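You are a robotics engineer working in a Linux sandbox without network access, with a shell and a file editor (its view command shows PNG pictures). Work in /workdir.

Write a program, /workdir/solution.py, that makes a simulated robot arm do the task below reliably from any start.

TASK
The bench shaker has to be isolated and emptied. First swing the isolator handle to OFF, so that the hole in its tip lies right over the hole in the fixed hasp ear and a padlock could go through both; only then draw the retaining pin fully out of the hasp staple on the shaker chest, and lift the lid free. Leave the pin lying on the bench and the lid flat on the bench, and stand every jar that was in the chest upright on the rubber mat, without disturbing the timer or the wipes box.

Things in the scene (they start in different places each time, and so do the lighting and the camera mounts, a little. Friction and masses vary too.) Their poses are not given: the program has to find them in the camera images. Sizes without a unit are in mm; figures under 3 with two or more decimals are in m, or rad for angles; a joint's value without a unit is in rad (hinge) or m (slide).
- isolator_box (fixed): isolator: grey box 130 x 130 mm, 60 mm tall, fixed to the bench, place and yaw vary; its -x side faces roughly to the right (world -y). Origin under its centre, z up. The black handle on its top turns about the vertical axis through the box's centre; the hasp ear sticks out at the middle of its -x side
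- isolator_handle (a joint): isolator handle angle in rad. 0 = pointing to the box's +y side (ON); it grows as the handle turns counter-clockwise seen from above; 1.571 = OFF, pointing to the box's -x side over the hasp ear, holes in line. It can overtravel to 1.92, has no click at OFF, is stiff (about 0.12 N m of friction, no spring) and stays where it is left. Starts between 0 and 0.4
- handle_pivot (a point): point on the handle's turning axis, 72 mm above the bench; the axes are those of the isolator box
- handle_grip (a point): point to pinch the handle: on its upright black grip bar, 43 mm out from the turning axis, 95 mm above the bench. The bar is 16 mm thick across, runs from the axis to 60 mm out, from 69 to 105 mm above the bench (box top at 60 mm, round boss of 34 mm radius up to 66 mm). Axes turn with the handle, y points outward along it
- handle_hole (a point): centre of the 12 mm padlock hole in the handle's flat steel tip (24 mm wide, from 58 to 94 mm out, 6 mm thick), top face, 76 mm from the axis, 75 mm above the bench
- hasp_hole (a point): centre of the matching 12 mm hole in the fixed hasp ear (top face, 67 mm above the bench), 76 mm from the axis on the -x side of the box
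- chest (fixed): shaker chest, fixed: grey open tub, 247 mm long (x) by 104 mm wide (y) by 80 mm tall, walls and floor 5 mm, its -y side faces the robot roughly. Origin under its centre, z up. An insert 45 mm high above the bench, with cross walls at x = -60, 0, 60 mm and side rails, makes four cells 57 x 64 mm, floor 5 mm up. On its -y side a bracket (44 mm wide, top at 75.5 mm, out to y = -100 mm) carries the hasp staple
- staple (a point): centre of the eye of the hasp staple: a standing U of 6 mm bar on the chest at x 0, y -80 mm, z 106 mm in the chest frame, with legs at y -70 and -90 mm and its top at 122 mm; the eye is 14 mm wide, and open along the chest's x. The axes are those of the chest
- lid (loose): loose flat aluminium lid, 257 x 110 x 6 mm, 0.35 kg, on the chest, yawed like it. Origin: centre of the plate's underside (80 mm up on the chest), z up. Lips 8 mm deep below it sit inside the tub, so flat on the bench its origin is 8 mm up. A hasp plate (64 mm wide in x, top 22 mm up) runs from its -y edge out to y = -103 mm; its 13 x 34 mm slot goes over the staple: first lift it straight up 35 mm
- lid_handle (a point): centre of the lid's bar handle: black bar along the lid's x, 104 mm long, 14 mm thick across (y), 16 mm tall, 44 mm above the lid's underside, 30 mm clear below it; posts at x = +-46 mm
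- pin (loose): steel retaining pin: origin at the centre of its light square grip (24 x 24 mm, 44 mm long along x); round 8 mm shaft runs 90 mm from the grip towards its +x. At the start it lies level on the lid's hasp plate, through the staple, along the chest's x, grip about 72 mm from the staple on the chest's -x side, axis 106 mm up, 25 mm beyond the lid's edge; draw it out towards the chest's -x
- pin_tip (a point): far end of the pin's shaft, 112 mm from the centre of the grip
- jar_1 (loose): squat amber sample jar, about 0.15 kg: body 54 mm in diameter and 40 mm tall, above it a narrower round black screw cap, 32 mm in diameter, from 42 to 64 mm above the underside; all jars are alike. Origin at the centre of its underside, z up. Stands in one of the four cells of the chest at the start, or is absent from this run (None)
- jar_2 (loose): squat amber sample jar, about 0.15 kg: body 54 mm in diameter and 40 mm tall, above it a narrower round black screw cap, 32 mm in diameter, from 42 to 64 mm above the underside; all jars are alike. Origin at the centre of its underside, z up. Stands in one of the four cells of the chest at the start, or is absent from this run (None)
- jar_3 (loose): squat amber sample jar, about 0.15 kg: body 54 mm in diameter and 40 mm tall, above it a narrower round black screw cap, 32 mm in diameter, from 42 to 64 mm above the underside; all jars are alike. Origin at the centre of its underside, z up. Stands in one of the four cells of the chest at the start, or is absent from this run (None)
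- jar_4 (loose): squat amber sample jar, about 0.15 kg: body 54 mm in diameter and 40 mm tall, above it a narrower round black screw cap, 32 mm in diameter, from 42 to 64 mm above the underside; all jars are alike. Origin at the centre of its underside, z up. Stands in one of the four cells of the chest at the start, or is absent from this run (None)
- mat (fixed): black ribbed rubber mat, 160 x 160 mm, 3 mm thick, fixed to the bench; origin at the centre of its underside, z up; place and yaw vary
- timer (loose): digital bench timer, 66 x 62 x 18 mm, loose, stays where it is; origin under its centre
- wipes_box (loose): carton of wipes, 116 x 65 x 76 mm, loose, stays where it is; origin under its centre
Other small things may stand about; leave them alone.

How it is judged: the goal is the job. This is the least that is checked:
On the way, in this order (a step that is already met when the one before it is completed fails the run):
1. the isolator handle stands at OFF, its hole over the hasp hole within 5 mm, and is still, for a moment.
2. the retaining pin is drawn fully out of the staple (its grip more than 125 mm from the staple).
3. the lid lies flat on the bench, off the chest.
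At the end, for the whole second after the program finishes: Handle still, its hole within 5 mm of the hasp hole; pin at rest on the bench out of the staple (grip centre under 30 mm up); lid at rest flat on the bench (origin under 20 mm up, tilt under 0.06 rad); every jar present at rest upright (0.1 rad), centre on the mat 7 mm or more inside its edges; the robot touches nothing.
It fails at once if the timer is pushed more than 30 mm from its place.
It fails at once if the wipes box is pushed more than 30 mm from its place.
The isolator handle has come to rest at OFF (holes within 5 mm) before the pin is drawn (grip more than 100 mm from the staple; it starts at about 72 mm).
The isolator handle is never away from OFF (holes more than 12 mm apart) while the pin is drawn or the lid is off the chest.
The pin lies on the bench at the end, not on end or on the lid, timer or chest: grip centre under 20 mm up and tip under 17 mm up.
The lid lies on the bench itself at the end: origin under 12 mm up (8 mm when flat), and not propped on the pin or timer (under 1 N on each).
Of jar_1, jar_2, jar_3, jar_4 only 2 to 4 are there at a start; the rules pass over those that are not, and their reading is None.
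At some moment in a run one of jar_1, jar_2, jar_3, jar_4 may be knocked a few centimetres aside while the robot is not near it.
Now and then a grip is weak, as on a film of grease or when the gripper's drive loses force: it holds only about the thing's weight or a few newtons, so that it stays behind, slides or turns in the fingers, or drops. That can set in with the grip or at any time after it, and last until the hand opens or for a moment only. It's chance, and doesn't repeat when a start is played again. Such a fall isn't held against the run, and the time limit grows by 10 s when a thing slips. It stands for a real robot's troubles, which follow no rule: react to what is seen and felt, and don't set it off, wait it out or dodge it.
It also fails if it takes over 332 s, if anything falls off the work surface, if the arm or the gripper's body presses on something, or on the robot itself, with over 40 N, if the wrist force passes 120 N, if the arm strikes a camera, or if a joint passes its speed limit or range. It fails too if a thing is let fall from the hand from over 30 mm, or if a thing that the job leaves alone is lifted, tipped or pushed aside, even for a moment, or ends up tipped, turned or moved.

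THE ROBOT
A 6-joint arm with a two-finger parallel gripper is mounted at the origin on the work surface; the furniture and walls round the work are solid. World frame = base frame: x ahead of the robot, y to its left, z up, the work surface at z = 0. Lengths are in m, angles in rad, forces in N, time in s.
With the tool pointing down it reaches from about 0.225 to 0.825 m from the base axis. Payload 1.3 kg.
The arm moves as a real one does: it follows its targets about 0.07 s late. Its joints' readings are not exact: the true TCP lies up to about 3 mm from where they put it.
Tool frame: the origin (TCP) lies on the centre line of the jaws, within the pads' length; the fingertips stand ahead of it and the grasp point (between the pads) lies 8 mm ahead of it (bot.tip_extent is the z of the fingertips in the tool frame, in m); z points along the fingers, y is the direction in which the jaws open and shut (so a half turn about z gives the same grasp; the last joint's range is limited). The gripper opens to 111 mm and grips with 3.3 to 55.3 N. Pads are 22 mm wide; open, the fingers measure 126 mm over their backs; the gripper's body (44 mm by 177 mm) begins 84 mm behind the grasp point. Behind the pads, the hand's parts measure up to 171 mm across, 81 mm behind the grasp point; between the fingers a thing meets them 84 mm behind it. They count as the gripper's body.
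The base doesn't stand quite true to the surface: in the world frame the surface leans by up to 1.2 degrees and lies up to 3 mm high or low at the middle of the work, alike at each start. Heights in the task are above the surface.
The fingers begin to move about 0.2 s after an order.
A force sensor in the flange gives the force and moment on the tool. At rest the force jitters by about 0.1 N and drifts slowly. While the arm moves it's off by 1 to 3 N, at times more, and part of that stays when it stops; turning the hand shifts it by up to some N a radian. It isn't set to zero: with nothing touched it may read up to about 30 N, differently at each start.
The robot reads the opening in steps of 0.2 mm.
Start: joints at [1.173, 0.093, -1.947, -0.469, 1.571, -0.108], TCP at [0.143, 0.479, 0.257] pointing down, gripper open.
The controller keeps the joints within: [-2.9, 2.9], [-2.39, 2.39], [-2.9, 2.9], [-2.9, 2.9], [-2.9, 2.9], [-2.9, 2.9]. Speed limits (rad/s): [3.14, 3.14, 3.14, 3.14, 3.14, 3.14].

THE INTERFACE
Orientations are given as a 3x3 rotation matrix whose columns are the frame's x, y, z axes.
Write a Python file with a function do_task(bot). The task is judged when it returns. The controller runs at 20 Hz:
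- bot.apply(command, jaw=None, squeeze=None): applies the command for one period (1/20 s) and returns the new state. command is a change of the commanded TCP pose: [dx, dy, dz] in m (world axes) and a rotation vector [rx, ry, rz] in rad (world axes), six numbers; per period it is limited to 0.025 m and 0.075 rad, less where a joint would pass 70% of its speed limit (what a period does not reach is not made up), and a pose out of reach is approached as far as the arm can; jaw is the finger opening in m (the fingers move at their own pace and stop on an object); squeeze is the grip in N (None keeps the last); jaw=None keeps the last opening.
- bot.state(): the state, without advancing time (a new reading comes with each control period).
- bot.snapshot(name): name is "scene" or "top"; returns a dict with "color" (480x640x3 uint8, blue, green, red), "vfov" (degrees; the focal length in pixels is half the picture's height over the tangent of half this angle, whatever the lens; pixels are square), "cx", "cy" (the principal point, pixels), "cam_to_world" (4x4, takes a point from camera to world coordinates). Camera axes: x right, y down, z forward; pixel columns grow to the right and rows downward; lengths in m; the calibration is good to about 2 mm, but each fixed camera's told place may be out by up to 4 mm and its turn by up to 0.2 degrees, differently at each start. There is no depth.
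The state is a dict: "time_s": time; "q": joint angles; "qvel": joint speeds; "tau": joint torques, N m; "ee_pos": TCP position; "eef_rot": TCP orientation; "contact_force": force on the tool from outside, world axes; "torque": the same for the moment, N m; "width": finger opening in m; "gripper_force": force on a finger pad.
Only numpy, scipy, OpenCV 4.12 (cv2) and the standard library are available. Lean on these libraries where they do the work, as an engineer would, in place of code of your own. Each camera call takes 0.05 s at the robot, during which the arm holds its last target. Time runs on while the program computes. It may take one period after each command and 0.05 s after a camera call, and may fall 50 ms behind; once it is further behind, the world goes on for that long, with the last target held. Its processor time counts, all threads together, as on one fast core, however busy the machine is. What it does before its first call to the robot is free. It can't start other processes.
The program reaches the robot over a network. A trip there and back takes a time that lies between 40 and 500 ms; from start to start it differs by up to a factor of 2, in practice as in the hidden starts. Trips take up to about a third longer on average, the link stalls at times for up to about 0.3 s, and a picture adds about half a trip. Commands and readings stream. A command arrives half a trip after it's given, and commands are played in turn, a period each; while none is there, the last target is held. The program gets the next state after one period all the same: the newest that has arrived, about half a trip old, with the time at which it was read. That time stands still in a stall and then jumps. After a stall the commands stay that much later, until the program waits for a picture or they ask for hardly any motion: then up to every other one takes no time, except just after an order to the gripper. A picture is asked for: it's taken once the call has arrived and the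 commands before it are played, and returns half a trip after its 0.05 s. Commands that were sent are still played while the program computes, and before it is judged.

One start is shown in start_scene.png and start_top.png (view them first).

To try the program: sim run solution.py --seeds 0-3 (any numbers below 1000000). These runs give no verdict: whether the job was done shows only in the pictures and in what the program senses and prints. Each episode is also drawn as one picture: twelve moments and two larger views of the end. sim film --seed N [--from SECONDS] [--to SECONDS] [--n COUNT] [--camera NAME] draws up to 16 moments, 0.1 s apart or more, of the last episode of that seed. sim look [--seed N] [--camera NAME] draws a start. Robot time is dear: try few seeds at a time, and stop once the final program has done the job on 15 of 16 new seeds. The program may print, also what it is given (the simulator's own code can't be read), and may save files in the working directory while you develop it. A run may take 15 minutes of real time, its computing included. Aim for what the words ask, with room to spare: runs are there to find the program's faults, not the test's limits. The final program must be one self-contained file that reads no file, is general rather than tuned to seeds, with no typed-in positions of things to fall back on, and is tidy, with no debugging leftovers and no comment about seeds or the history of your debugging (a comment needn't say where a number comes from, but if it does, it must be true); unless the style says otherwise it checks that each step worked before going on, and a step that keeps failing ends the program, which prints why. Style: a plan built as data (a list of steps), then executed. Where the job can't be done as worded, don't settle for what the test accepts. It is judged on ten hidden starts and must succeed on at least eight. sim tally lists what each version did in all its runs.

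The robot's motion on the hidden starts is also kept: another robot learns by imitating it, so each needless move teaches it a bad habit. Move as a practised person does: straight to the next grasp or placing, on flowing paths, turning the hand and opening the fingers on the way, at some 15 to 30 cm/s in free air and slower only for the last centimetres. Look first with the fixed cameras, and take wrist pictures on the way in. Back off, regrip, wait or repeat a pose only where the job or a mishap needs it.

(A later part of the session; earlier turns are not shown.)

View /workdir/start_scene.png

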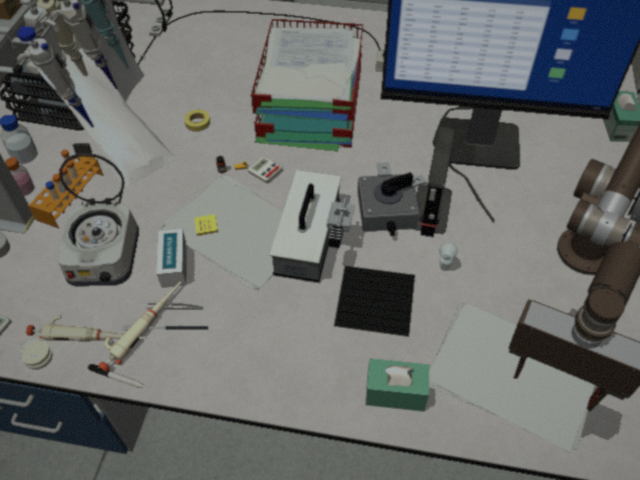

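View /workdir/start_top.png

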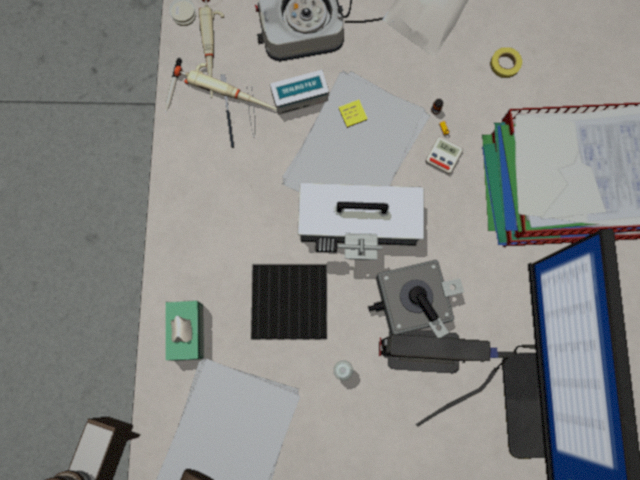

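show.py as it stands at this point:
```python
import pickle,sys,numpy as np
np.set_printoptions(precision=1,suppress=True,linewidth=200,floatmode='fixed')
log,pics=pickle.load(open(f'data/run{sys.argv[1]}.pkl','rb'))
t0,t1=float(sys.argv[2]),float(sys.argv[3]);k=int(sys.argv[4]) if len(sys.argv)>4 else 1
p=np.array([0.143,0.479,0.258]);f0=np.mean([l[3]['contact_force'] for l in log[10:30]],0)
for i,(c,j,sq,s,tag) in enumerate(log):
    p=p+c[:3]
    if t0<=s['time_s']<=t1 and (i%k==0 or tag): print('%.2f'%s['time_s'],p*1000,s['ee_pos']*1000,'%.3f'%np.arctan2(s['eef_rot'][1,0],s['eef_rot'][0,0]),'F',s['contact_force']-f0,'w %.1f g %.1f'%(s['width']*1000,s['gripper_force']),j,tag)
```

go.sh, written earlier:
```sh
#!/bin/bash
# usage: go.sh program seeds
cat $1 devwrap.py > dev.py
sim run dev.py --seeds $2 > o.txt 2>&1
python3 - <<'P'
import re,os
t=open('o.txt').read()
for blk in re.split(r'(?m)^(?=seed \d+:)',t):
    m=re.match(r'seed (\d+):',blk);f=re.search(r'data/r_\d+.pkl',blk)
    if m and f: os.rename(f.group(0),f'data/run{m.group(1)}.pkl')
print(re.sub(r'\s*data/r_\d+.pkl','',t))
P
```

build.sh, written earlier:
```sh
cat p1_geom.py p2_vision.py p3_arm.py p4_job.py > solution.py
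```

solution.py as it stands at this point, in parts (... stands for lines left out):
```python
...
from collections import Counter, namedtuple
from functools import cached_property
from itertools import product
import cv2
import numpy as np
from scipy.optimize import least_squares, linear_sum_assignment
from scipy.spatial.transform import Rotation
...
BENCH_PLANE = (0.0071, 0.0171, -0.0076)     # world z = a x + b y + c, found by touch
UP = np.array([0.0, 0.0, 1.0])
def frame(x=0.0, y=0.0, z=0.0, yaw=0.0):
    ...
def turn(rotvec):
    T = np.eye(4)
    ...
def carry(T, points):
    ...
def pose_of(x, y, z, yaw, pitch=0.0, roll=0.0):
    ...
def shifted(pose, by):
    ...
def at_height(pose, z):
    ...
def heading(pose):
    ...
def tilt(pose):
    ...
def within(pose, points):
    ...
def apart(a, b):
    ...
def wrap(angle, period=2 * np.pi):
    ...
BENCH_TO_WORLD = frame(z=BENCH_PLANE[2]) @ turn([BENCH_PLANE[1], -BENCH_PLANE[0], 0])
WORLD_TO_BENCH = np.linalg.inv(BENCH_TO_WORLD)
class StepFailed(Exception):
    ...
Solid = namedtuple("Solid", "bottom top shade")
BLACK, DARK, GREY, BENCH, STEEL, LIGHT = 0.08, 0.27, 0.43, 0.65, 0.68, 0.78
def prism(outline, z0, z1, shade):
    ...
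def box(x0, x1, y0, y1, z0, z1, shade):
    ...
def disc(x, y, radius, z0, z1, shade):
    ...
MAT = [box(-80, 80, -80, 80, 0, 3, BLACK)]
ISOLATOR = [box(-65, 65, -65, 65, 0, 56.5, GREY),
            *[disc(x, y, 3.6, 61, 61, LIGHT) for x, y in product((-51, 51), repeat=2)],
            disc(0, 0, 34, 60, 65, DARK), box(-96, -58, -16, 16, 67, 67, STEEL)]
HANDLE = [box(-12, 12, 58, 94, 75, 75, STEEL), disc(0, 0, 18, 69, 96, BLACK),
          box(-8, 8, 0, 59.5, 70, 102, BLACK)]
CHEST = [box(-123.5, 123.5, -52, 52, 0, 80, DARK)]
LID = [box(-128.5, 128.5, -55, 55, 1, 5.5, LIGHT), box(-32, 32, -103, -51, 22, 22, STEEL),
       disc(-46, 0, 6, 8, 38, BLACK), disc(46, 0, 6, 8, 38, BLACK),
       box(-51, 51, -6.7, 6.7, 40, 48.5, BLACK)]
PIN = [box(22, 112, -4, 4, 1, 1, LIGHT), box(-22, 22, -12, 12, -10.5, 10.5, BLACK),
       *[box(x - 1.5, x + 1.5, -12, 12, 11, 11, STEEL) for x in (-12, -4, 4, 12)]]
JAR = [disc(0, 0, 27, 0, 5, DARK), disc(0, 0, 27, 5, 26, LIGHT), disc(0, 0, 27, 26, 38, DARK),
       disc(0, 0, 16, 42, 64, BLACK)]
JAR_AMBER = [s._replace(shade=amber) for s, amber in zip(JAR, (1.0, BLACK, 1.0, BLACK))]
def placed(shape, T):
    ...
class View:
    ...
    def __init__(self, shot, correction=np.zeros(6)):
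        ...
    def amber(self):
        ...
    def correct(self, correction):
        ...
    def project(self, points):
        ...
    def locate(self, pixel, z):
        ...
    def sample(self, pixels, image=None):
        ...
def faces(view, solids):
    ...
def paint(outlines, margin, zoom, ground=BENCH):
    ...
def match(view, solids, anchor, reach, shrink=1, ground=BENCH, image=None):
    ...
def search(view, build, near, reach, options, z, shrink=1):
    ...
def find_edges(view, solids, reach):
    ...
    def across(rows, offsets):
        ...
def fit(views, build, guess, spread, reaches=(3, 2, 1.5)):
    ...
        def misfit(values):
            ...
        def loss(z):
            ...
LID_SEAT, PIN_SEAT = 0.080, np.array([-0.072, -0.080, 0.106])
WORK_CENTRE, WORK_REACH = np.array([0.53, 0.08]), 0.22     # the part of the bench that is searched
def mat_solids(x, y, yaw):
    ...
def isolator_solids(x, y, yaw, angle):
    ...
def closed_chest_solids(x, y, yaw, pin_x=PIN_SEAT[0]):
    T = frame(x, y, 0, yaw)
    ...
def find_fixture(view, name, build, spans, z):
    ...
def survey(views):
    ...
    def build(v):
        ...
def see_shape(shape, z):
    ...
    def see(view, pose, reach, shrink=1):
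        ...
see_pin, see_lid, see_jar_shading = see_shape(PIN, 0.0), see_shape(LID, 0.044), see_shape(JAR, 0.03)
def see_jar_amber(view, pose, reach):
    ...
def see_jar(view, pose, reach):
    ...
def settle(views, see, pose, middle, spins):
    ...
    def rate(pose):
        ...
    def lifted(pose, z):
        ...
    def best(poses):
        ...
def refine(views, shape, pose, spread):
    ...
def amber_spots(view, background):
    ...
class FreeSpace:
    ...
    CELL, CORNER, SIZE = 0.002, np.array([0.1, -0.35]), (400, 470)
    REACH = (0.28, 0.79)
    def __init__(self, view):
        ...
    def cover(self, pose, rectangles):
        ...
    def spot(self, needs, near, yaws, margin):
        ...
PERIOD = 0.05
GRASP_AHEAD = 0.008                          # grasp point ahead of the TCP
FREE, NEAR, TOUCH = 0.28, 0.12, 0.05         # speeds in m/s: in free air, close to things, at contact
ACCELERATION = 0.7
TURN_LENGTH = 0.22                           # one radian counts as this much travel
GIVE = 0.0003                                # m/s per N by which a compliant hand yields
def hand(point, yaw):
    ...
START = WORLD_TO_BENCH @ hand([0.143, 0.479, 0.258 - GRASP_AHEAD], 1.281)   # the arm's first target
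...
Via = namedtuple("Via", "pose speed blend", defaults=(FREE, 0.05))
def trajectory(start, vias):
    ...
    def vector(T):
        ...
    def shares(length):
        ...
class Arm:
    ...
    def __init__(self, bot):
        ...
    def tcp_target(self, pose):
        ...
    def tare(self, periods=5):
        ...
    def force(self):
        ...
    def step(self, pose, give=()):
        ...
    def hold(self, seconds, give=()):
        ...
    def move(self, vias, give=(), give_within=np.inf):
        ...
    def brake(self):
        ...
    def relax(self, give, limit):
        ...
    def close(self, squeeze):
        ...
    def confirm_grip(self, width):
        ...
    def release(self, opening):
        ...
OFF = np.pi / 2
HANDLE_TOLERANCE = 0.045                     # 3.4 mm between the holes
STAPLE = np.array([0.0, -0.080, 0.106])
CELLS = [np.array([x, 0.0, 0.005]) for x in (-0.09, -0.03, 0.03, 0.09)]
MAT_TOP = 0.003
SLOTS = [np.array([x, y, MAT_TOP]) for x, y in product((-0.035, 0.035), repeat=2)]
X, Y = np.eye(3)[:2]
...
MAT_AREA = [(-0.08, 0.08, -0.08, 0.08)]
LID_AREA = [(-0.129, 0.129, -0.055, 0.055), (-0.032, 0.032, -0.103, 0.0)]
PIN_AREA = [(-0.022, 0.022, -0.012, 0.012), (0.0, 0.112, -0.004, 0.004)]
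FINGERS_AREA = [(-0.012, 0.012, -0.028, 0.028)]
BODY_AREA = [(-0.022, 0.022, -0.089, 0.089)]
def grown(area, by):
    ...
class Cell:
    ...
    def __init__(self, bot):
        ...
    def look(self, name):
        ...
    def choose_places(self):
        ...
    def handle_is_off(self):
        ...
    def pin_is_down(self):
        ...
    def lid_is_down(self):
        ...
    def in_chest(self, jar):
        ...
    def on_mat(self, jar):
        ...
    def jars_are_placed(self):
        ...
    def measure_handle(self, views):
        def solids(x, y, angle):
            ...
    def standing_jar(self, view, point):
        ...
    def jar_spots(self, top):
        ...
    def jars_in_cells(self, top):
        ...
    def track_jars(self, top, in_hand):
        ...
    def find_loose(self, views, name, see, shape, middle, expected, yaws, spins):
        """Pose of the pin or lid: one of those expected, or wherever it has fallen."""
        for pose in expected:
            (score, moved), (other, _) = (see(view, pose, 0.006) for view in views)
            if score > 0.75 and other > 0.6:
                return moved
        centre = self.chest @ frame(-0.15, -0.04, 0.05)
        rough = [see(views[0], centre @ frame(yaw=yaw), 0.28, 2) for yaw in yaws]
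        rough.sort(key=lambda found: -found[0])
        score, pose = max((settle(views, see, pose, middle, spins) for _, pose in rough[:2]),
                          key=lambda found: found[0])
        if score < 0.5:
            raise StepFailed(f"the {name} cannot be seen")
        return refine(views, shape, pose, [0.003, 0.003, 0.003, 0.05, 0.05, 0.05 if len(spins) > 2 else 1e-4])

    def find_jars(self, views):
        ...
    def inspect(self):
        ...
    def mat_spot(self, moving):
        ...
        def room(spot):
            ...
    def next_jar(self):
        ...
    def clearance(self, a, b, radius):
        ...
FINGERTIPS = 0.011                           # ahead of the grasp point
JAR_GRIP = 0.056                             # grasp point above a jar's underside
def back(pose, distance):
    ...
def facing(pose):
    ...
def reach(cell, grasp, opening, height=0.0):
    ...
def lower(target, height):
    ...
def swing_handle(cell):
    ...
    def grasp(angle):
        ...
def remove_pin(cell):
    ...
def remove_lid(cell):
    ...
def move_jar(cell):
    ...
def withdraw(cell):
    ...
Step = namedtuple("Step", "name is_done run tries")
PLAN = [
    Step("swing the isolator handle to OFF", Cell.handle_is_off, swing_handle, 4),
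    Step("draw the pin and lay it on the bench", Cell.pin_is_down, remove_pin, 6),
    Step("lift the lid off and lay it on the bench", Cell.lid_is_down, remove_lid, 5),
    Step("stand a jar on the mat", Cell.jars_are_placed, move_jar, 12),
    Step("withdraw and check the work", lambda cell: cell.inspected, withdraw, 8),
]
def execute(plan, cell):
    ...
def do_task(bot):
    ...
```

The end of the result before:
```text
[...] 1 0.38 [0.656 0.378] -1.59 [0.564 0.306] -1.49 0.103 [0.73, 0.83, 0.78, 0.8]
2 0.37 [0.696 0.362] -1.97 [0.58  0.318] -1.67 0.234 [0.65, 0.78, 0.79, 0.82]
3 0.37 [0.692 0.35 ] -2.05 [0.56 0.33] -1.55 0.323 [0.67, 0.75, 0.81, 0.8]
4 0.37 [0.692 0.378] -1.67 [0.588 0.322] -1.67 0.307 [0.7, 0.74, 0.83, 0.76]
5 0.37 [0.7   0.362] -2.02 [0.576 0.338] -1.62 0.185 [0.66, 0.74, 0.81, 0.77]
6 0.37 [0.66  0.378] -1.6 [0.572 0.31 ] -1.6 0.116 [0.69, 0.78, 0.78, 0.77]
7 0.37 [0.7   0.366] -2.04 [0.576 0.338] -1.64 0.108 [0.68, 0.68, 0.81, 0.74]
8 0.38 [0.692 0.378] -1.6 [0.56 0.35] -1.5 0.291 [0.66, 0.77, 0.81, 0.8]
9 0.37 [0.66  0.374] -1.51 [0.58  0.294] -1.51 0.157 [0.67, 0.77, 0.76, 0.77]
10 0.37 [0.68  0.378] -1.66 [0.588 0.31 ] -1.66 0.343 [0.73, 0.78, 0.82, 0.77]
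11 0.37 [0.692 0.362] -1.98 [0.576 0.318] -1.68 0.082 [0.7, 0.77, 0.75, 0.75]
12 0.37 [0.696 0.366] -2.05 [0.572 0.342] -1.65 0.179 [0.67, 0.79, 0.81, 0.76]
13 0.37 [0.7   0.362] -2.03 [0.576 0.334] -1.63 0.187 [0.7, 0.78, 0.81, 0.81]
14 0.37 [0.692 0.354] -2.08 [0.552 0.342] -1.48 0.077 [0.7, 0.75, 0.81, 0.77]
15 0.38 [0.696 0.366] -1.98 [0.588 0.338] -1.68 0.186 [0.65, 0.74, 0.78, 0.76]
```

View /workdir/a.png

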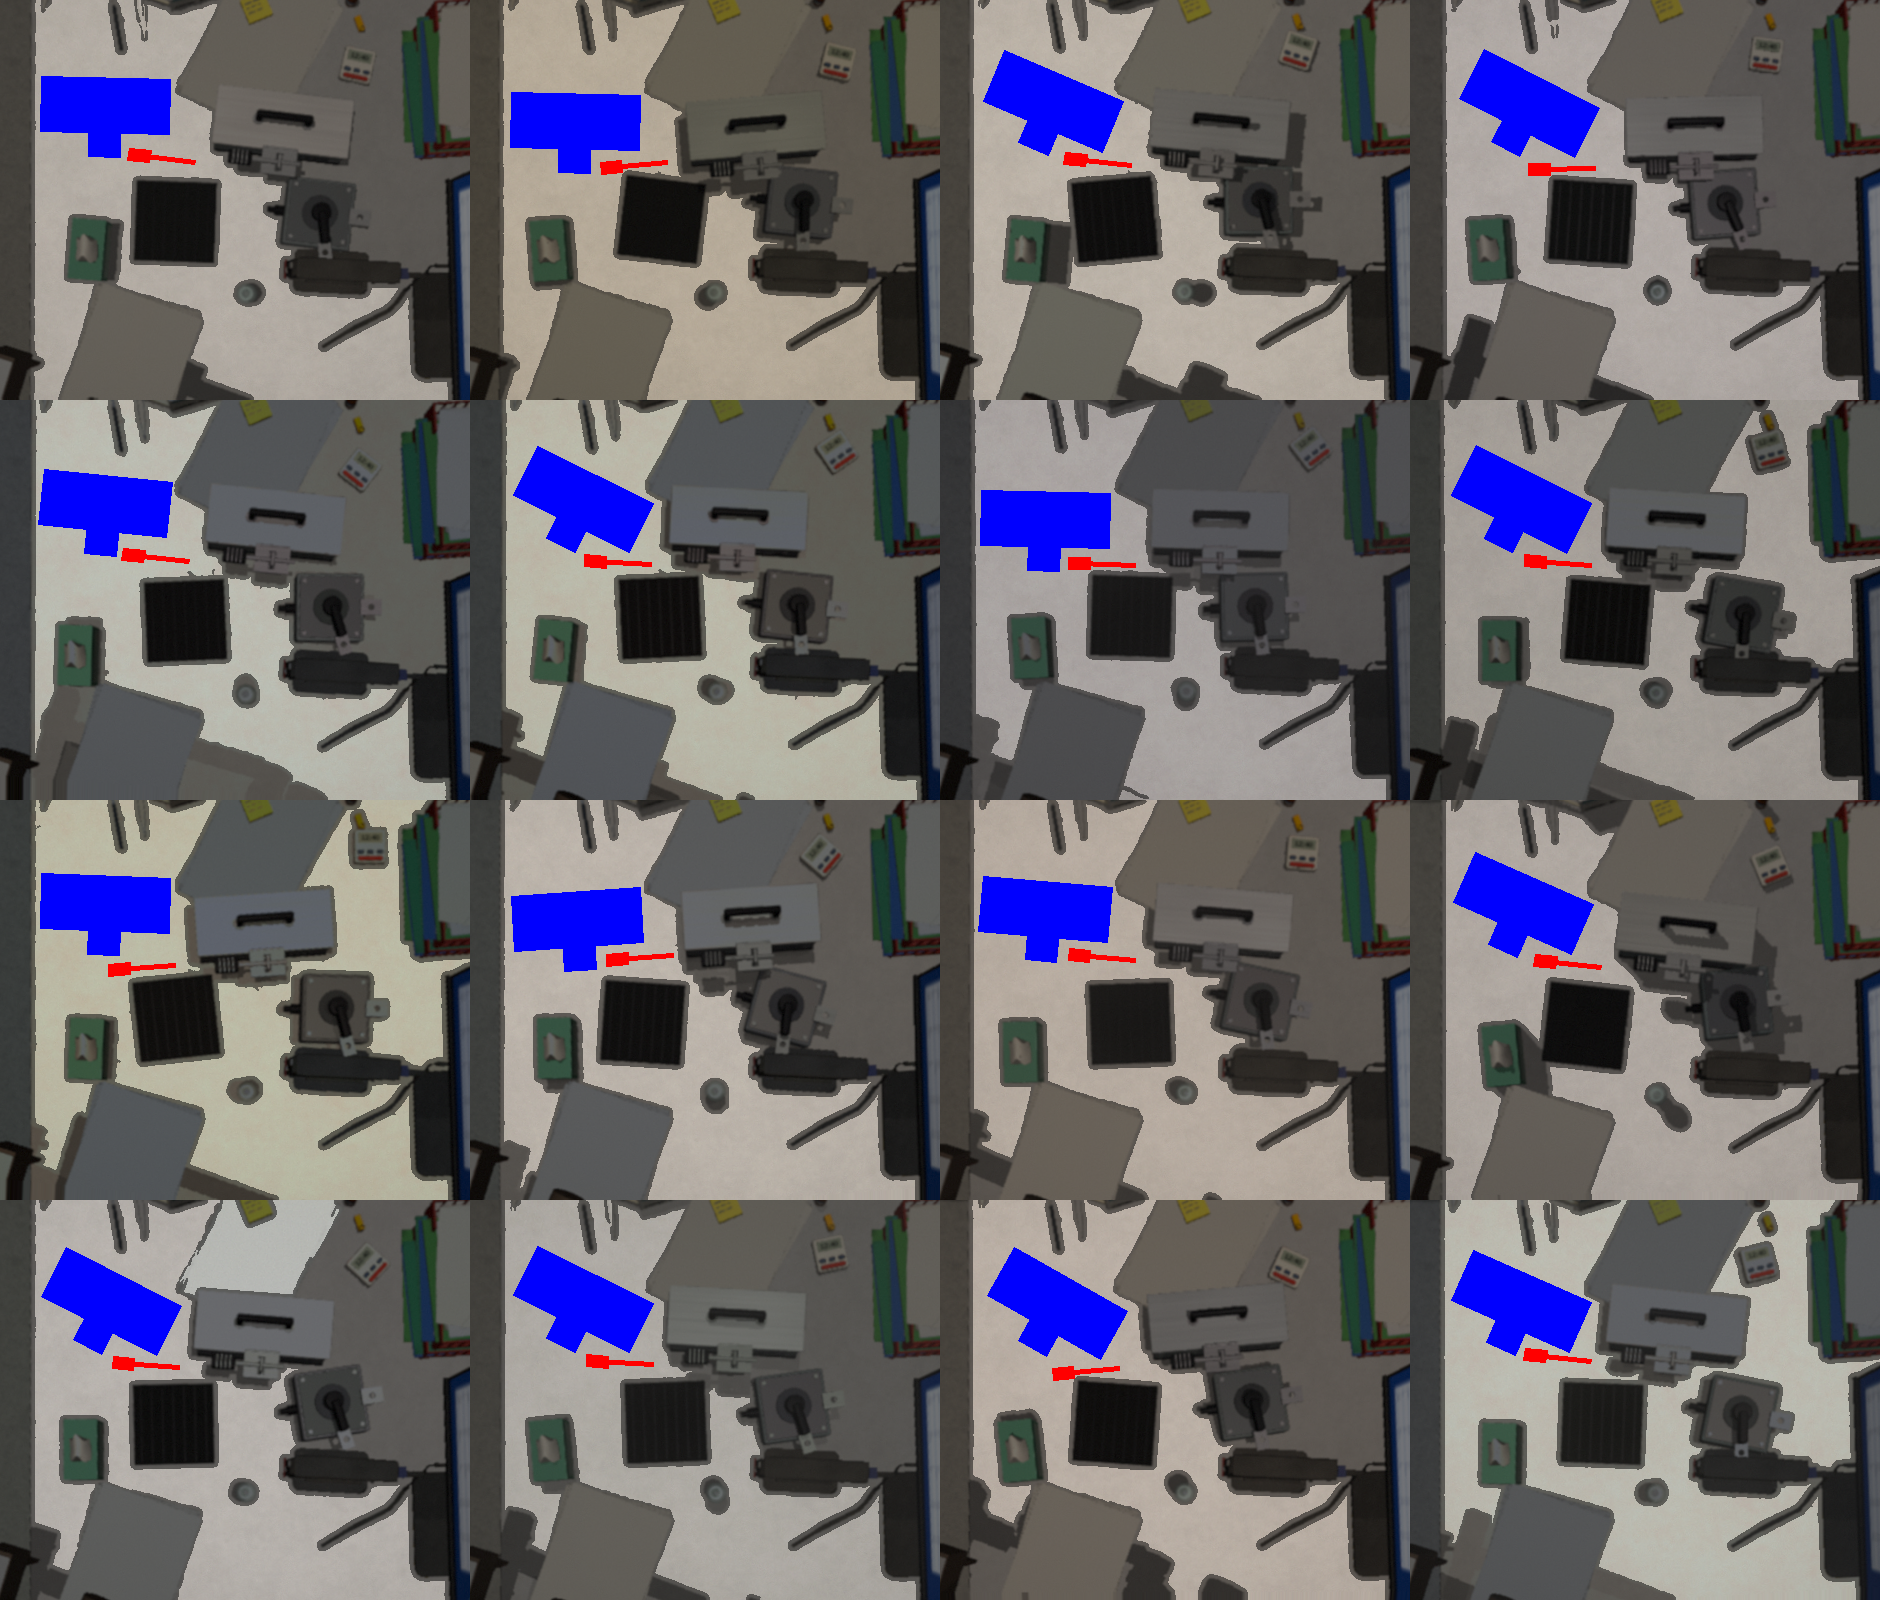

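```bash
cd /workdir; sed -i 's/if score > 0.75 and other > 0.6:/if score > 0.6 and other > 0.55:/' p4_job.py; sh build.sh; cat >> devwrap.py <<'E'

np.set_printoptions(precision=3,suppress=True,linewidth=200)
def _p(T): return '(%.3f %.3f %.3f y%.2f t%.2f)'%(*T[:3,3],heading(T),tilt(T))
def _wrap(f):
    def g(cell):
        cell.bot.mark(f.__name__+' ');t=cell.arm.state['time_s']
        try: return f(cell)
        finally: print('  %.1f-%.1f'%(t,cell.arm.state['time_s']),f.__name__,'off',(cell.arm.offset*1000).round(1)[:2])
    return g
PLAN[:]=[s._replace(run=_wrap(s.run)) for s in PLAN]
_mh=Cell.measure_handle
def _mh2(s,v): _mh(s,v);print('  handle %+.3f'%(s.handle-OFF),len(v))
Cell.measure_handle=_mh2
_in=Cell.inspect
def _in2(s):
    _in(s);print('  t=%.1f'%s.arm.state['time_s'],'pin',_p(s.pin),'d%.3f'%apart(s.pin,s.pin_place),'lid',_p(s.lid),'d%.3f'%apart(s.lid,s.lid_place),'jars',[tuple((within(s.mat,j[:3,3])*1000).round().astype(int).tolist())+(round(float(tilt(j)),2),) for j in s.jars])
Cell.inspect=_in2
E
./go.sh solution.py 1-4
```

```text
seed 1: ran (33.71 s, 0.58 s of it while the program computed)
  peaks (forces smoothed over 0.04 s; joint_speed as a share of its limit): {'wrist_N': 8.78, 'joint_speed': 0.43}
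  printed:
      0.9-7.2 swing_handle off [-0.2  0. ]
      handle -0.009 1
      7.2-11.6 remove_pin off [-0.2  0. ]
      11.6-17.4 remove_lid off [-0.2  0. ]
      17.4-23.3 move_jar off [-0.2  0. ]
      23.3-29.3 move_jar off [-0.2  0. ]
      handle +0.012 2
      t=31.8 pin (0.566 0.308 0.012 y-1.49 t0.00) d0.003 lid (0.656 0.380 0.008 y-1.59 t0.00) d0.002 jars [(-34, 37, 3, 0.0), (-33, -34, 3, 0.0)]
      29.3-31.8 withdraw off [-0.2  0. ]
    done
seed 2: ran (41.24 s, 0.57 s of it while the program computed)
  peaks (forces smoothed over 0.04 s; joint_speed as a share of its limit): {'wrist_N': 15.08, 'joint_speed': 0.43}
  printed:
      1.1-8.7 swing_handle off [-2.4  1.5]
      handle -0.015 1
      8.7-13.2 remove_pin off [-2.4  1.5]
      13.2-18.9 remove_lid off [-2.4  1.5]
      18.9-24.8 move_jar off [-2.4  1.5]
      24.8-30.3 move_jar off [-2.4  1.5]
      30.3-36.6 move_jar off [-2.4  1.5]
      handle -0.003 2
      t=39.0 pin (0.582 0.318 0.012 y-1.67 t0.00) d0.002 lid (0.696 0.362 0.008 y-1.97 t0.00) d0.000 jars [(36, 37, 3, 0.0), (-32, -32, 3, 0.0), (-34, 36, 3, 0.0)]
      36.6-39.0 withdraw off [-2.4  1.5]
    done
seed 3: ran (50.11 s, 0.58 s of it while the program computed)
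  peaks (forces smoothed over 0.04 s; joint_speed as a share of its limit): {'wrist_N': 17.03, 'joint_speed': 0.45}
  printed:
      1.0-8.4 swing_handle off [-3.6  4.1]
      handle +0.003 1
      8.4-12.8 remove_pin off [-3.6  4.1]
      12.8-18.9 remove_lid off [-3.6  4.1]
      18.9-25.4 move_jar off [-3.6  4.1]
      25.4-29.4 move_jar off [-3.6  4.1]
    stand a jar on the mat: it slipped out of the fingers
      handle +0.011 2
      t=33.1 pin (0.560 0.330 0.012 y-1.55 t0.00) d0.000 lid (0.690 0.350 0.008 y-2.05 t0.00) d0.002 jars [(192, -280, 5, 0.0), (-75, 130, 0, 0.0)]
      33.1-41.2 move_jar off [-3.6  4.1]
      41.2-45.6 move_jar off [-3.6  4.1]
      handle +0.004 2
      t=48.1 pin (0.560 0.330 0.012 y-1.55 t0.00) d0.000 lid (0.690 0.350 0.008 y-2.05 t0.00) d0.002 jars [(34, 38, 3, 0.0), (-35, 37, 3, 0.0)]
      45.6-48.1 withdraw off [-3.6  4.1]
    done
seed 4: ran (46.56 s, 0.57 s of it while the program computed)
  peaks (forces smoothed over 0.04 s; joint_speed as a share of its limit): {'wrist_N': 8.65, 'joint_speed': 0.42}
  printed:
      0.9-8.6 swing_handle off [1.8 0. ]
      handle -0.005 1
      8.6-13.1 remove_pin off [1.8 0. ]
      13.1-18.9 remove_lid off [1.8 0. ]
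      18.9-24.5 move_jar off [1.8 0. ]
      24.5-29.9 move_jar off [1.8 0. ]
      29.9-35.8 move_jar off [1.8 0. ]
      35.8-41.9 move_jar off [1.8 0. ]
      handle +0.002 2
      t=44.6 pin (0.590 0.322 0.012 y-1.67 t0.00) d0.002 lid (0.692 0.380 0.008 y-1.67 t0.00) d0.002 jars [(37, -32, 3, 0.0), (37, 34, 3, 0.0), (-33, -33, 3, 0.0), (-33, 37, 3, 0.0)]
      41.9-44.6 withdraw off [1.8 0. ]
    done
seed 1 drawn, picture: /workdir/pics/film_22_1.png
seed 2 drawn, picture: /workdir/pics/film_22_2.png
seed 3 drawn, picture: /workdir/pics/film_22_3.png
seed 4 drawn, picture: /workdir/pics/film_22_4.png
4 run
```

View /workdir/pics/film_22_3.png

```bash
cd /workdir; python3 show.py 3 27 30.5; python3 show.py 3 3.5 9.2 2; sim film --seed 3 --from 28.2 --to 29.8 --n 12
```

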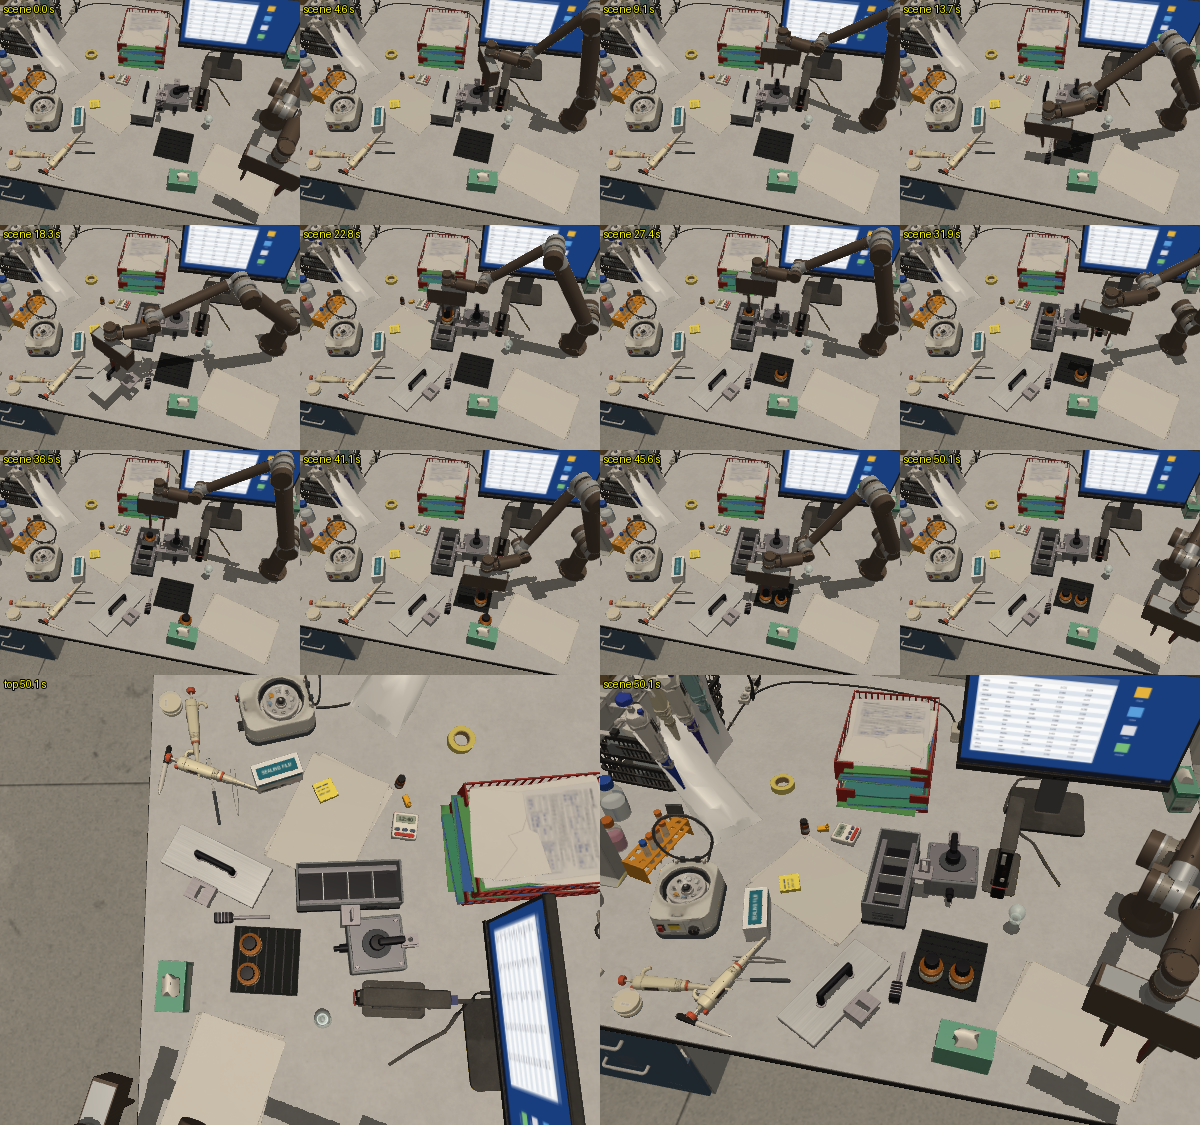

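```text
27.02 [561.0  40.6 173.1] [525.7  94.3 171.7] 1.597 F [-0.1 -0.9 -1.0] w 54.0 g 0.0 0.054 
27.04 [568.5  28.7 173.0] [528.2  90.4 171.7] 1.597 F [ 0.1 -0.6 -0.2] w 54.0 g 0.0 0.054 
27.12 [576.0  16.9 172.8] [540.8  70.9 171.4] 1.597 F [-0.6  0.4 -0.6] w 54.0 g 0.0 0.054 
27.18 [583.5   5.1 172.7] [548.4  59.2 171.2] 1.597 F [-0.8  0.1 -0.9] w 54.0 g 0.0 0.054 
27.23 [591.0  -6.7 172.5] [556.0  47.5 171.0] 1.597 F [-0.3  1.2 -1.0] w 54.0 g 0.0 0.054 
27.27 [598.5 -18.5 172.4] [563.6  35.8 170.9] 1.597 F [-2.1  2.6 -0.7] w 54.0 g 0.0 0.054 
27.31 [605.7 -30.0 172.2] [568.6  27.9 170.7] 1.597 F [-1.3  1.9 -0.6] w 54.0 g 0.0 0.054 
27.36 [612.1 -40.0 170.9] [576.2  16.2 170.5] 1.597 F [-0.6  1.2 -0.4] w 54.0 g 0.0 0.054 
27.43 [617.3 -48.1 167.7] [586.4   0.6 170.3] 1.597 F [-0.5  1.0 -1.4] w 54.0 g 0.0 0.054 
27.47 [621.3 -54.3 162.7] [592.7  -9.1 170.1] 1.597 F [ 0.8  0.6 -1.7] w 54.0 g 0.0 0.054 
27.51 [624.3 -58.8 155.8] [598.9 -18.9 169.9] 1.597 F [-0.2  0.8 -1.4] w 54.0 g 0.0 0.054 
27.57 [626.3 -61.7 146.7] [607.0 -32.8 169.3] 1.596 F [ 0.8  0.1 -2.3] w 54.0 g 0.0 0.054 
27.62 [627.3 -63.0 135.4] [613.0 -42.6 167.4] 1.594 F [ 2.7 -0.6  0.0] w 54.0 g 0.0 0.054 
27.68 [627.5 -62.9 122.4] [617.4 -53.2 162.0] 1.589 F [ 0.1 -0.8  1.5] w 54.0 g 0.0 0.054 
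27.73 [627.6 -62.7 109.8] [619.9 -61.2 155.0] 1.585 F [ 1.0 -2.2  2.2] w 54.0 g 0.0 0.054 
27.77 [627.7 -62.5  98.8] [621.9 -64.0 148.0] 1.585 F [-1.7 -2.3  0.7] w 54.0 g 0.0 0.054 
27.82 [627.7 -62.4  89.7] [625.3 -64.5 139.2] 1.587 F [ 0.7 -0.8  1.1] w 54.0 g 0.0 0.054 
27.87 [627.8 -62.2  82.2] [627.8 -64.6 129.3] 1.589 F [0.3 0.2 0.7] w 54.0 g 0.0 0.054 
27.92 [627.8 -62.1  76.1] [628.0 -64.1 116.4] 1.590 F [ 1.3  1.3 -1.7] w 54.0 g 0.0 0.054 
27.98 [627.9 -62.1  70.8] [626.9 -62.8 101.4] 1.592 F [ 0.9 -1.0 -2.1] w 54.0 g 0.0 0.054 
28.02 [627.9 -62.0  67.2] [626.8 -61.7  93.0] 1.593 F [-0.4  0.3 -2.1] w 54.0 g 0.0 0.054 
28.07 [627.9 -62.0  65.5] [627.4 -60.0  84.0] 1.596 F [ 0.5 -0.3 -1.1] w 54.0 g 0.0 0.054 
28.12 [627.9 -61.9  64.8] [627.9 -57.9  78.8] 1.596 F [ 0.4 -0.9 -0.7] w 54.0 g 0.0 0.054 
28.17 [627.9 -61.9  64.8] [627.9 -59.3  73.3] 1.596 F [ 1.1 -0.1 -1.3] w 54.0 g 0.0 0.054 
28.22 [627.9 -61.9  64.8] [627.6 -60.5  68.8] 1.595 F [-0.1  0.2 -1.3] w 54.0 g 0.0 0.0 
28.55 [627.9 -61.9  64.8] [628.4 -59.7  65.0] 1.594 F [-0.1  0.6 -0.4] w 52.9 g 0.0 0.0 [top]
28.60 [627.9 -61.9  64.8] [628.3 -60.3  64.9] 1.594 F [ 0.1  0.4 -0.5] w 47.5 g 0.0 0.0 
28.65 [627.9 -61.9  64.8] [628.2 -60.7  64.8] 1.593 F [-0.0  0.3 -0.7] w 40.6 g 0.0 0.0 
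28.69 [627.9 -61.9  64.8] [628.1 -61.0  64.7] 1.593 F [-0.2  0.8 -0.1] w 34.2 g 0.0 0.0 
28.73 [627.9 -61.9  64.8] [628.1 -61.2  64.7] 1.593 F [-0.5  0.8 -0.4] w 31.6 g 15.0 0.0 
28.80 [627.9 -62.0  65.4] [628.1 -61.3  64.7] 1.592 F [-0.4  0.7 -0.0] w 31.6 g 15.0 0.0 
28.84 [627.9 -62.0  67.0] [628.1 -61.3  64.7] 1.592 F [-0.1  0.9 -0.5] w 31.6 g 15.0 0.0 
28.90 [627.9 -62.0  70.4] [628.1 -61.3  64.7] 1.592 F [-0.1  0.9 -0.2] w 31.6 g 15.0 0.0 
28.93 [627.8 -62.1  75.6] [628.1 -61.3  64.7] 1.592 F [-0.2  0.8 -0.6] w 31.6 g 15.0 0.0 
29.00 [627.8 -62.2  81.5] [628.1 -61.4  64.7] 1.592 F [ 0.1  1.0 -0.4] w 31.6 g 15.0 0.0 
29.05 [627.7 -62.3  87.5] [627.8 -61.5  64.6] 1.592 F [0.9 0.8 0.4] w 31.6 g 15.0 0.0 
29.09 [627.7 -62.4  93.5] [626.1 -61.4  64.6] 1.592 F [ 0.8  0.0 -0.7] w 31.6 g 15.0 0.0 
29.12 [627.7 -62.5  99.7] [624.5 -61.4  64.9] 1.592 F [-0.5 -0.2 -2.6] w 31.6 g 15.0 0.0 
29.20 [627.6 -62.7 107.1] [622.5 -61.6  72.2] 1.591 F [-0.8 -0.3 -3.5] w 31.6 g 15.0 0.0 
29.24 [627.5 -62.8 116.2] [623.1 -61.7  78.5] 1.592 F [-0.3  1.0 -1.4] w 31.2 g 15.0 0.0 
29.30 [627.5 -63.0 127.0] [624.3 -62.1  87.9] 1.592 F [-0.7  0.0  0.8] w 21.3 g 0.0 0.0 
29.35 [627.4 -63.2 135.2] [625.5 -62.5  96.5] 1.592 F [ 0.8 -0.7  0.4] w 7.9 g 0.0 0.0 
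29.40 [627.4 -63.2 140.6] [625.5 -62.7 104.6] 1.592 F [-0.2  1.1  0.5] w 2.8 g 0.0 0.0 
29.45 [627.4 -63.3 143.3] [625.0 -62.7 113.3] 1.592 F [ 0.4  0.7 -0.2] w 0.9 g 0.0 0.0 
29.49 [627.4 -63.3 143.3] [625.2 -63.0 122.0] 1.592 F [-0.6  1.0 -0.7] w 0.6 g 0.0 0.054 
29.52 [627.4 -63.3 143.3] [626.1 -63.2 129.0] 1.592 F [-1.3 -0.1  0.3] w 0.6 g 0.0 0.054 
29.60 [627.4 -63.3 143.3] [627.2 -63.5 139.7] 1.592 F [-0.4  0.6  0.3] w 0.6 g 0.0 0.054 
29.65 [627.4 -63.3 143.3] [627.1 -63.5 142.2] 1.592 F [-0.2  0.3 -0.2] w 0.6 g 0.0 0.054 
29.68 [627.4 -63.3 143.3] [626.8 -63.5 142.1] 1.592 F [ 0.4  0.5 -0.1] w 0.6 g 0.0 0.054 
29.74 [627.4 -63.3 143.3] [625.9 -63.3 141.0] 1.592 F [-0.1  0.5 -1.2] w 0.6 g 0.0 0.054 
29.80 [627.3 -63.3 144.0] [626.2 -63.3 141.5] 1.592 F [-0.2  0.6 -0.4] w 1.1 g 0.0 0.054 
29.84 [627.3 -63.3 145.5] [626.5 -63.2 141.9] 1.592 F [-0.3  0.3  0.1] w 4.9 g 0.0 0.054 
29.89 [627.3 -63.4 148.9] [626.3 -63.2 141.5] 1.592 F [ 0.3 -0.3 -0.4] w 11.4 g 0.0 0.054 
29.94 [627.3 -63.5 154.2] [626.4 -63.3 141.6] 1.592 F [0.5 0.2 0.2] w 18.9 g 0.0 0.054 
29.98 [627.2 -63.6 161.2] [626.5 -63.2 142.0] 1.592 F [ 0.1  0.1 -0.2] w 25.4 g 0.0 0.054 
30.05 [627.2 -63.7 169.9] [626.1 -63.1 143.3] 1.592 F [ 0.3  0.5 -0.8] w 35.9 g 0.0 0.054 
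30.09 [626.9 -63.8 180.4] [626.1 -63.1 145.6] 1.592 F [-0.1 -0.2 -1.0] w 42.6 g 0.0 0.054 
30.14 [626.0 -63.0 192.6] [626.1 -63.1 150.0] 1.592 F [ 0.1  0.8 -1.2] w 49.6 g 0.0 0.054 
30.20 [623.7 -60.7 205.6] [626.2 -63.2 157.8] 1.593 F [-0.8 -0.6 -1.4] w 52.7 g 0.0 0.054 
30.24 [620.0 -56.9 217.0] [626.3 -63.2 164.9] 1.593 F [-0.4 -0.4 -0.0] w 53.5 g 0.0 0.054 
30.30 [615.3 -51.8 226.3] [626.1 -63.4 176.7] 1.592 F [-0.8 -0.9 -1.3] w 53.9 g 0.0 0.054 
30.35 [609.2 -45.2 233.7] [625.2 -63.5 188.5] 1.592 F [-0.6 -0.8  0.0] w 53.9 g 0.0 0.054 
30.39 [601.8 -36.9 239.3] [623.7 -63.2 199.4] 1.589 F [-0.5 -1.2 -0.7] w 54.0 g 0.0 0.054 
30.44 [593.0 -27.2 243.1] [621.0 -62.6 212.6] 1.584 F [ 1.6 -1.1  0.2] w 54.0 g 0.0 0.054 
30.50 [583.8 -16.9 244.8] [615.9 -61.2 225.6] 1.576 F [-1.0 -0.8 -2.2] w 54.0 g 0.0 0.054 
3.51 [440.5 -45.4 196.7] [415.2  -6.8 234.7] 0.481 F [-0.3  0.3  1.6] w 48.1 g 0.0 0.048 
3.60 [444.5 -51.8 170.0] [425.6 -26.9 222.6] 0.450 F [-1.0 -1.0  0.5] w 48.1 g 0.0 0.048 
3.71 [445.7 -53.2 145.2] [438.7 -45.0 204.2] 0.419 F [ 1.4 -0.0  1.6] w 48.1 g 0.0 0.048 
3.80 [445.8 -52.9 127.1] [442.6 -53.4 179.5] 0.403 F [ 1.4  0.8 -0.6] w 48.1 g 0.0 0.048 
3.92 [445.9 -52.7 114.7] [444.4 -54.8 149.3] 0.400 F [1.6 0.4 0.4] w 48.1 g 0.0 0.048 
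4.01 [446.0 -52.6 108.0] [444.3 -55.5 131.6] 0.400 F [ 0.8 -1.4 -0.1] w 48.1 g 0.0 0.048 
4.12 [446.0 -52.6 106.7] [444.8 -55.3 117.6] 0.401 F [ 1.0 -1.1 -0.3] w 48.1 g 0.0 0.048 
4.21 [446.0 -52.6 106.7] [444.7 -54.7 110.3] 0.401 F [ 1.0 -0.2 -0.5] w 48.1 g 0.0 0.0 
4.32 [446.0 -52.6 106.7] [445.6 -53.6 108.0] 0.402 F [ 0.2 -0.9 -0.3] w 48.1 g 0.0 0.0 
4.41 [446.0 -52.6 106.7] [446.1 -52.0 107.6] 0.405 F [-0.0 -0.9 -0.2] w 48.1 g 0.0 0.0 
4.52 [446.0 -52.6 106.7] [446.8 -49.2 107.2] 0.405 F [ 0.2 -0.5 -0.3] w 44.5 g 0.0 0.0 
4.60 [446.0 -52.6 106.7] [446.4 -50.2 106.8] 0.405 F [ 0.5 -0.9  0.1] w 33.3 g 0.0 0.0 
4.72 [446.0 -52.6 106.7] [445.8 -46.5 105.8] 0.415 F [-4.1  3.2  3.4] w 15.9 g 40.8 0.0 
4.81 [446.1 -52.9 106.7] [445.8 -46.5 105.8] 0.414 F [-2.3  2.8  2.1] w 15.9 g 39.9 0.0 
4.88 [446.8 -54.3 106.7] [445.8 -46.5 105.8] 0.414 F [-3.3  3.1  3.0] w 15.9 g 39.9 0.0 
5.01 [448.2 -56.9 106.6] [445.8 -46.6 105.8] 0.417 F [-3.2  3.3  2.8] w 15.9 g 39.9 0.0 
5.12 [450.5 -60.5 106.6] [446.3 -47.8 105.8] 0.452 F [0.1 2.3 3.5] w 15.9 g 39.9 0.0 
5.22 [453.8 -64.6 106.5] [447.3 -49.7 105.7] 0.505 F [-0.5  2.5  4.7] w 15.9 g 39.9 0.0 
5.31 [457.7 -68.2 106.5] [449.2 -52.8 105.7] 0.595 F [-0.9  3.4  5.4] w 15.9 g 39.9 0.0 
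5.40 [462.0 -71.4 106.5] [451.9 -56.3 105.6] 0.707 F [-2.2  4.6  7.6] w 15.7 g 39.9 0.0 
5.50 [466.6 -73.9 106.5] [455.6 -60.1 105.6] 0.838 F [-2.9  3.8  6.7] w 15.7 g 39.9 0.0 
5.60 [471.6 -75.8 106.5] [459.7 -63.3 105.5] 0.968 F [-3.3  4.5  8.3] w 15.7 g 39.9 0.0 
5.70 [476.7 -77.1 106.5] [464.1 -65.9 105.5] 1.094 F [-5.2  6.2 10.7] w 15.7 g 39.9 0.0 
5.81 [481.6 -77.7 106.5] [469.1 -68.0 105.5] 1.230 F [-5.9  5.1 11.0] w 15.7 g 40.0 0.0 
5.90 [485.3 -77.8 106.5] [473.6 -69.3 105.5] 1.345 F [-8.2  6.0 11.6] w 15.7 g 40.0 0.0 
6.01 [487.5 -77.6 106.6] [478.7 -70.2 105.5] 1.473 F [-9.2  6.6 12.3] w 15.7 g 40.0 0.0 
6.12 [488.4 -77.4 106.6] [482.6 -70.4 105.5] 1.572 F [-8.1  7.5 13.7] w 15.7 g 40.1 0.0 
6.21 [488.3 -77.3 106.6] [484.8 -70.4 105.5] 1.627 F [-8.6  7.4 13.6] w 15.7 g 40.1 0.0 
6.32 [488.1 -77.1 106.6] [486.1 -70.3 105.5] 1.658 F [-7.6  8.5 12.5] w 15.7 g 40.1 0.0 
6.42 [488.0 -76.9 106.6] [486.3 -70.2 105.5] 1.664 F [-6.6  8.3 11.6] w 15.7 g 40.1 0.0 
6.48 [487.8 -76.7 106.6] [486.3 -70.2 105.5] 1.664 F [-6.7  8.2 11.9] w 15.7 g 40.1 0.0 
6.62 [487.7 -76.5 106.6] [486.3 -70.2 105.5] 1.664 F [-6.4  8.1 11.9] w 15.7 g 40.1 0.0 
6.72 [487.6 -76.4 106.6] [486.3 -70.2 105.5] 1.664 F [-6.6  7.9 11.7] w 15.7 g 40.1 0.0 
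6.81 [487.4 -76.2 106.6] [486.3 -70.2 105.5] 1.664 F [-6.5  8.0 11.9] w 15.7 g 40.1 0.0 
6.92 [487.3 -76.0 106.6] [486.3 -70.2 105.5] 1.664 F [-6.3  7.5 11.5] w 15.7 g 40.1 0.0 
7.02 [487.2 -75.8 106.6] [486.3 -70.2 105.5] 1.665 F [-6.5  7.4 11.7] w 15.7 g 40.1 0.0 
7.10 [487.0 -75.7 106.6] [486.3 -70.2 105.5] 1.665 F [-6.6  7.3 11.6] w 15.7 g 40.1 0.0 
7.21 [486.9 -75.5 106.6] [486.3 -70.2 105.5] 1.665 F [-6.4  7.2 11.5] w 15.7 g 40.1 0.0 
7.29 [486.8 -75.4 106.6] [486.3 -70.2 105.5] 1.665 F [-6.7  6.7 11.3] w 15.7 g 40.1 0.0 
7.42 [486.6 -75.2 106.6] [486.3 -70.2 105.5] 1.665 F [-6.5  6.8 11.3] w 15.7 g 40.1 0.0 
7.52 [486.5 -75.1 106.6] [486.3 -70.2 105.5] 1.665 F [-6.4  6.6 11.3] w 15.7 g 40.1 0.0 
7.62 [486.4 -75.0 106.6] [486.3 -70.2 105.5] 1.665 F [-6.5  6.4 11.5] w 15.7 g 40.1 0.0 
7.72 [486.2 -74.8 106.6] [486.3 -70.2 105.5] 1.664 F [-6.6  6.1 11.3] w 15.7 g 40.1 0.0 
7.82 [486.1 -74.7 106.6] [486.3 -70.2 105.5] 1.664 F [-6.3  6.2 11.5] w 15.7 g 40.1 0.0 
7.92 [486.0 -74.6 106.6] [486.3 -70.2 105.5] 1.664 F [-6.5  6.0 11.3] w 15.7 g 40.1 0.0 
8.02 [485.8 -74.5 106.6] [486.3 -70.2 105.5] 1.664 F [-6.4  6.0 11.4] w 15.7 g 40.1 0.0 
8.11 [485.8 -74.5 106.6] [486.3 -70.2 105.5] 1.664 F [-6.2  5.8 11.4] w 15.7 g 40.1 0.0 
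8.20 [485.8 -74.5 106.6] [486.3 -70.2 105.5] 1.664 F [-6.3  5.9 11.2] w 15.7 g 40.1 0.048 
8.31 [485.8 -74.5 106.6] [486.3 -70.2 105.5] 1.664 F [-6.6  5.8 11.2] w 15.7 g 40.1 0.048 
8.40 [485.8 -74.5 106.6] [486.3 -70.2 105.5] 1.664 F [-6.4  5.8 11.3] w 15.7 g 40.1 0.048 
8.45 [485.8 -74.5 107.2] [486.3 -70.2 105.5] 1.664 F [-6.4  5.8 11.1] w 15.7 g 40.1 0.048 remove_pin 
8.51 [485.8 -74.5 108.8] [486.0 -72.5 105.0] 1.655 F [1.4 0.6 0.3] w 17.6 g 0.0 0.048 
8.62 [485.7 -74.7 117.4] [484.8 -79.4 105.2] 1.643 F [0.4 0.4 0.1] w 31.8 g 0.0 0.048 
8.70 [485.7 -74.8 133.2] [484.4 -76.8 104.3] 1.647 F [-0.2  0.6 -0.5] w 43.8 g 0.0 0.048 
8.82 [486.9 -70.9 152.9] [481.1 -74.1 108.6] 1.655 F [-0.6  0.4 -2.4] w 47.7 g 0.0 0.048 
8.91 [490.6 -59.6 165.7] [482.7 -70.2 122.3] 1.660 F [ 0.2  1.0 -1.4] w 47.9 g 0.0 0.048 
9.02 [496.9 -40.1 171.1] [483.7 -71.4 143.5] 1.655 F [ 0.3  0.5 -0.9] w 48.1 g 0.0 0.048 
9.12 [505.3 -14.3 171.8] [487.3 -66.0 159.0] 1.644 F [ 1.0 -0.8 -0.2] w 48.1 g 0.0 0.048 
picture: /workdir/pics/part_0_3.png
```

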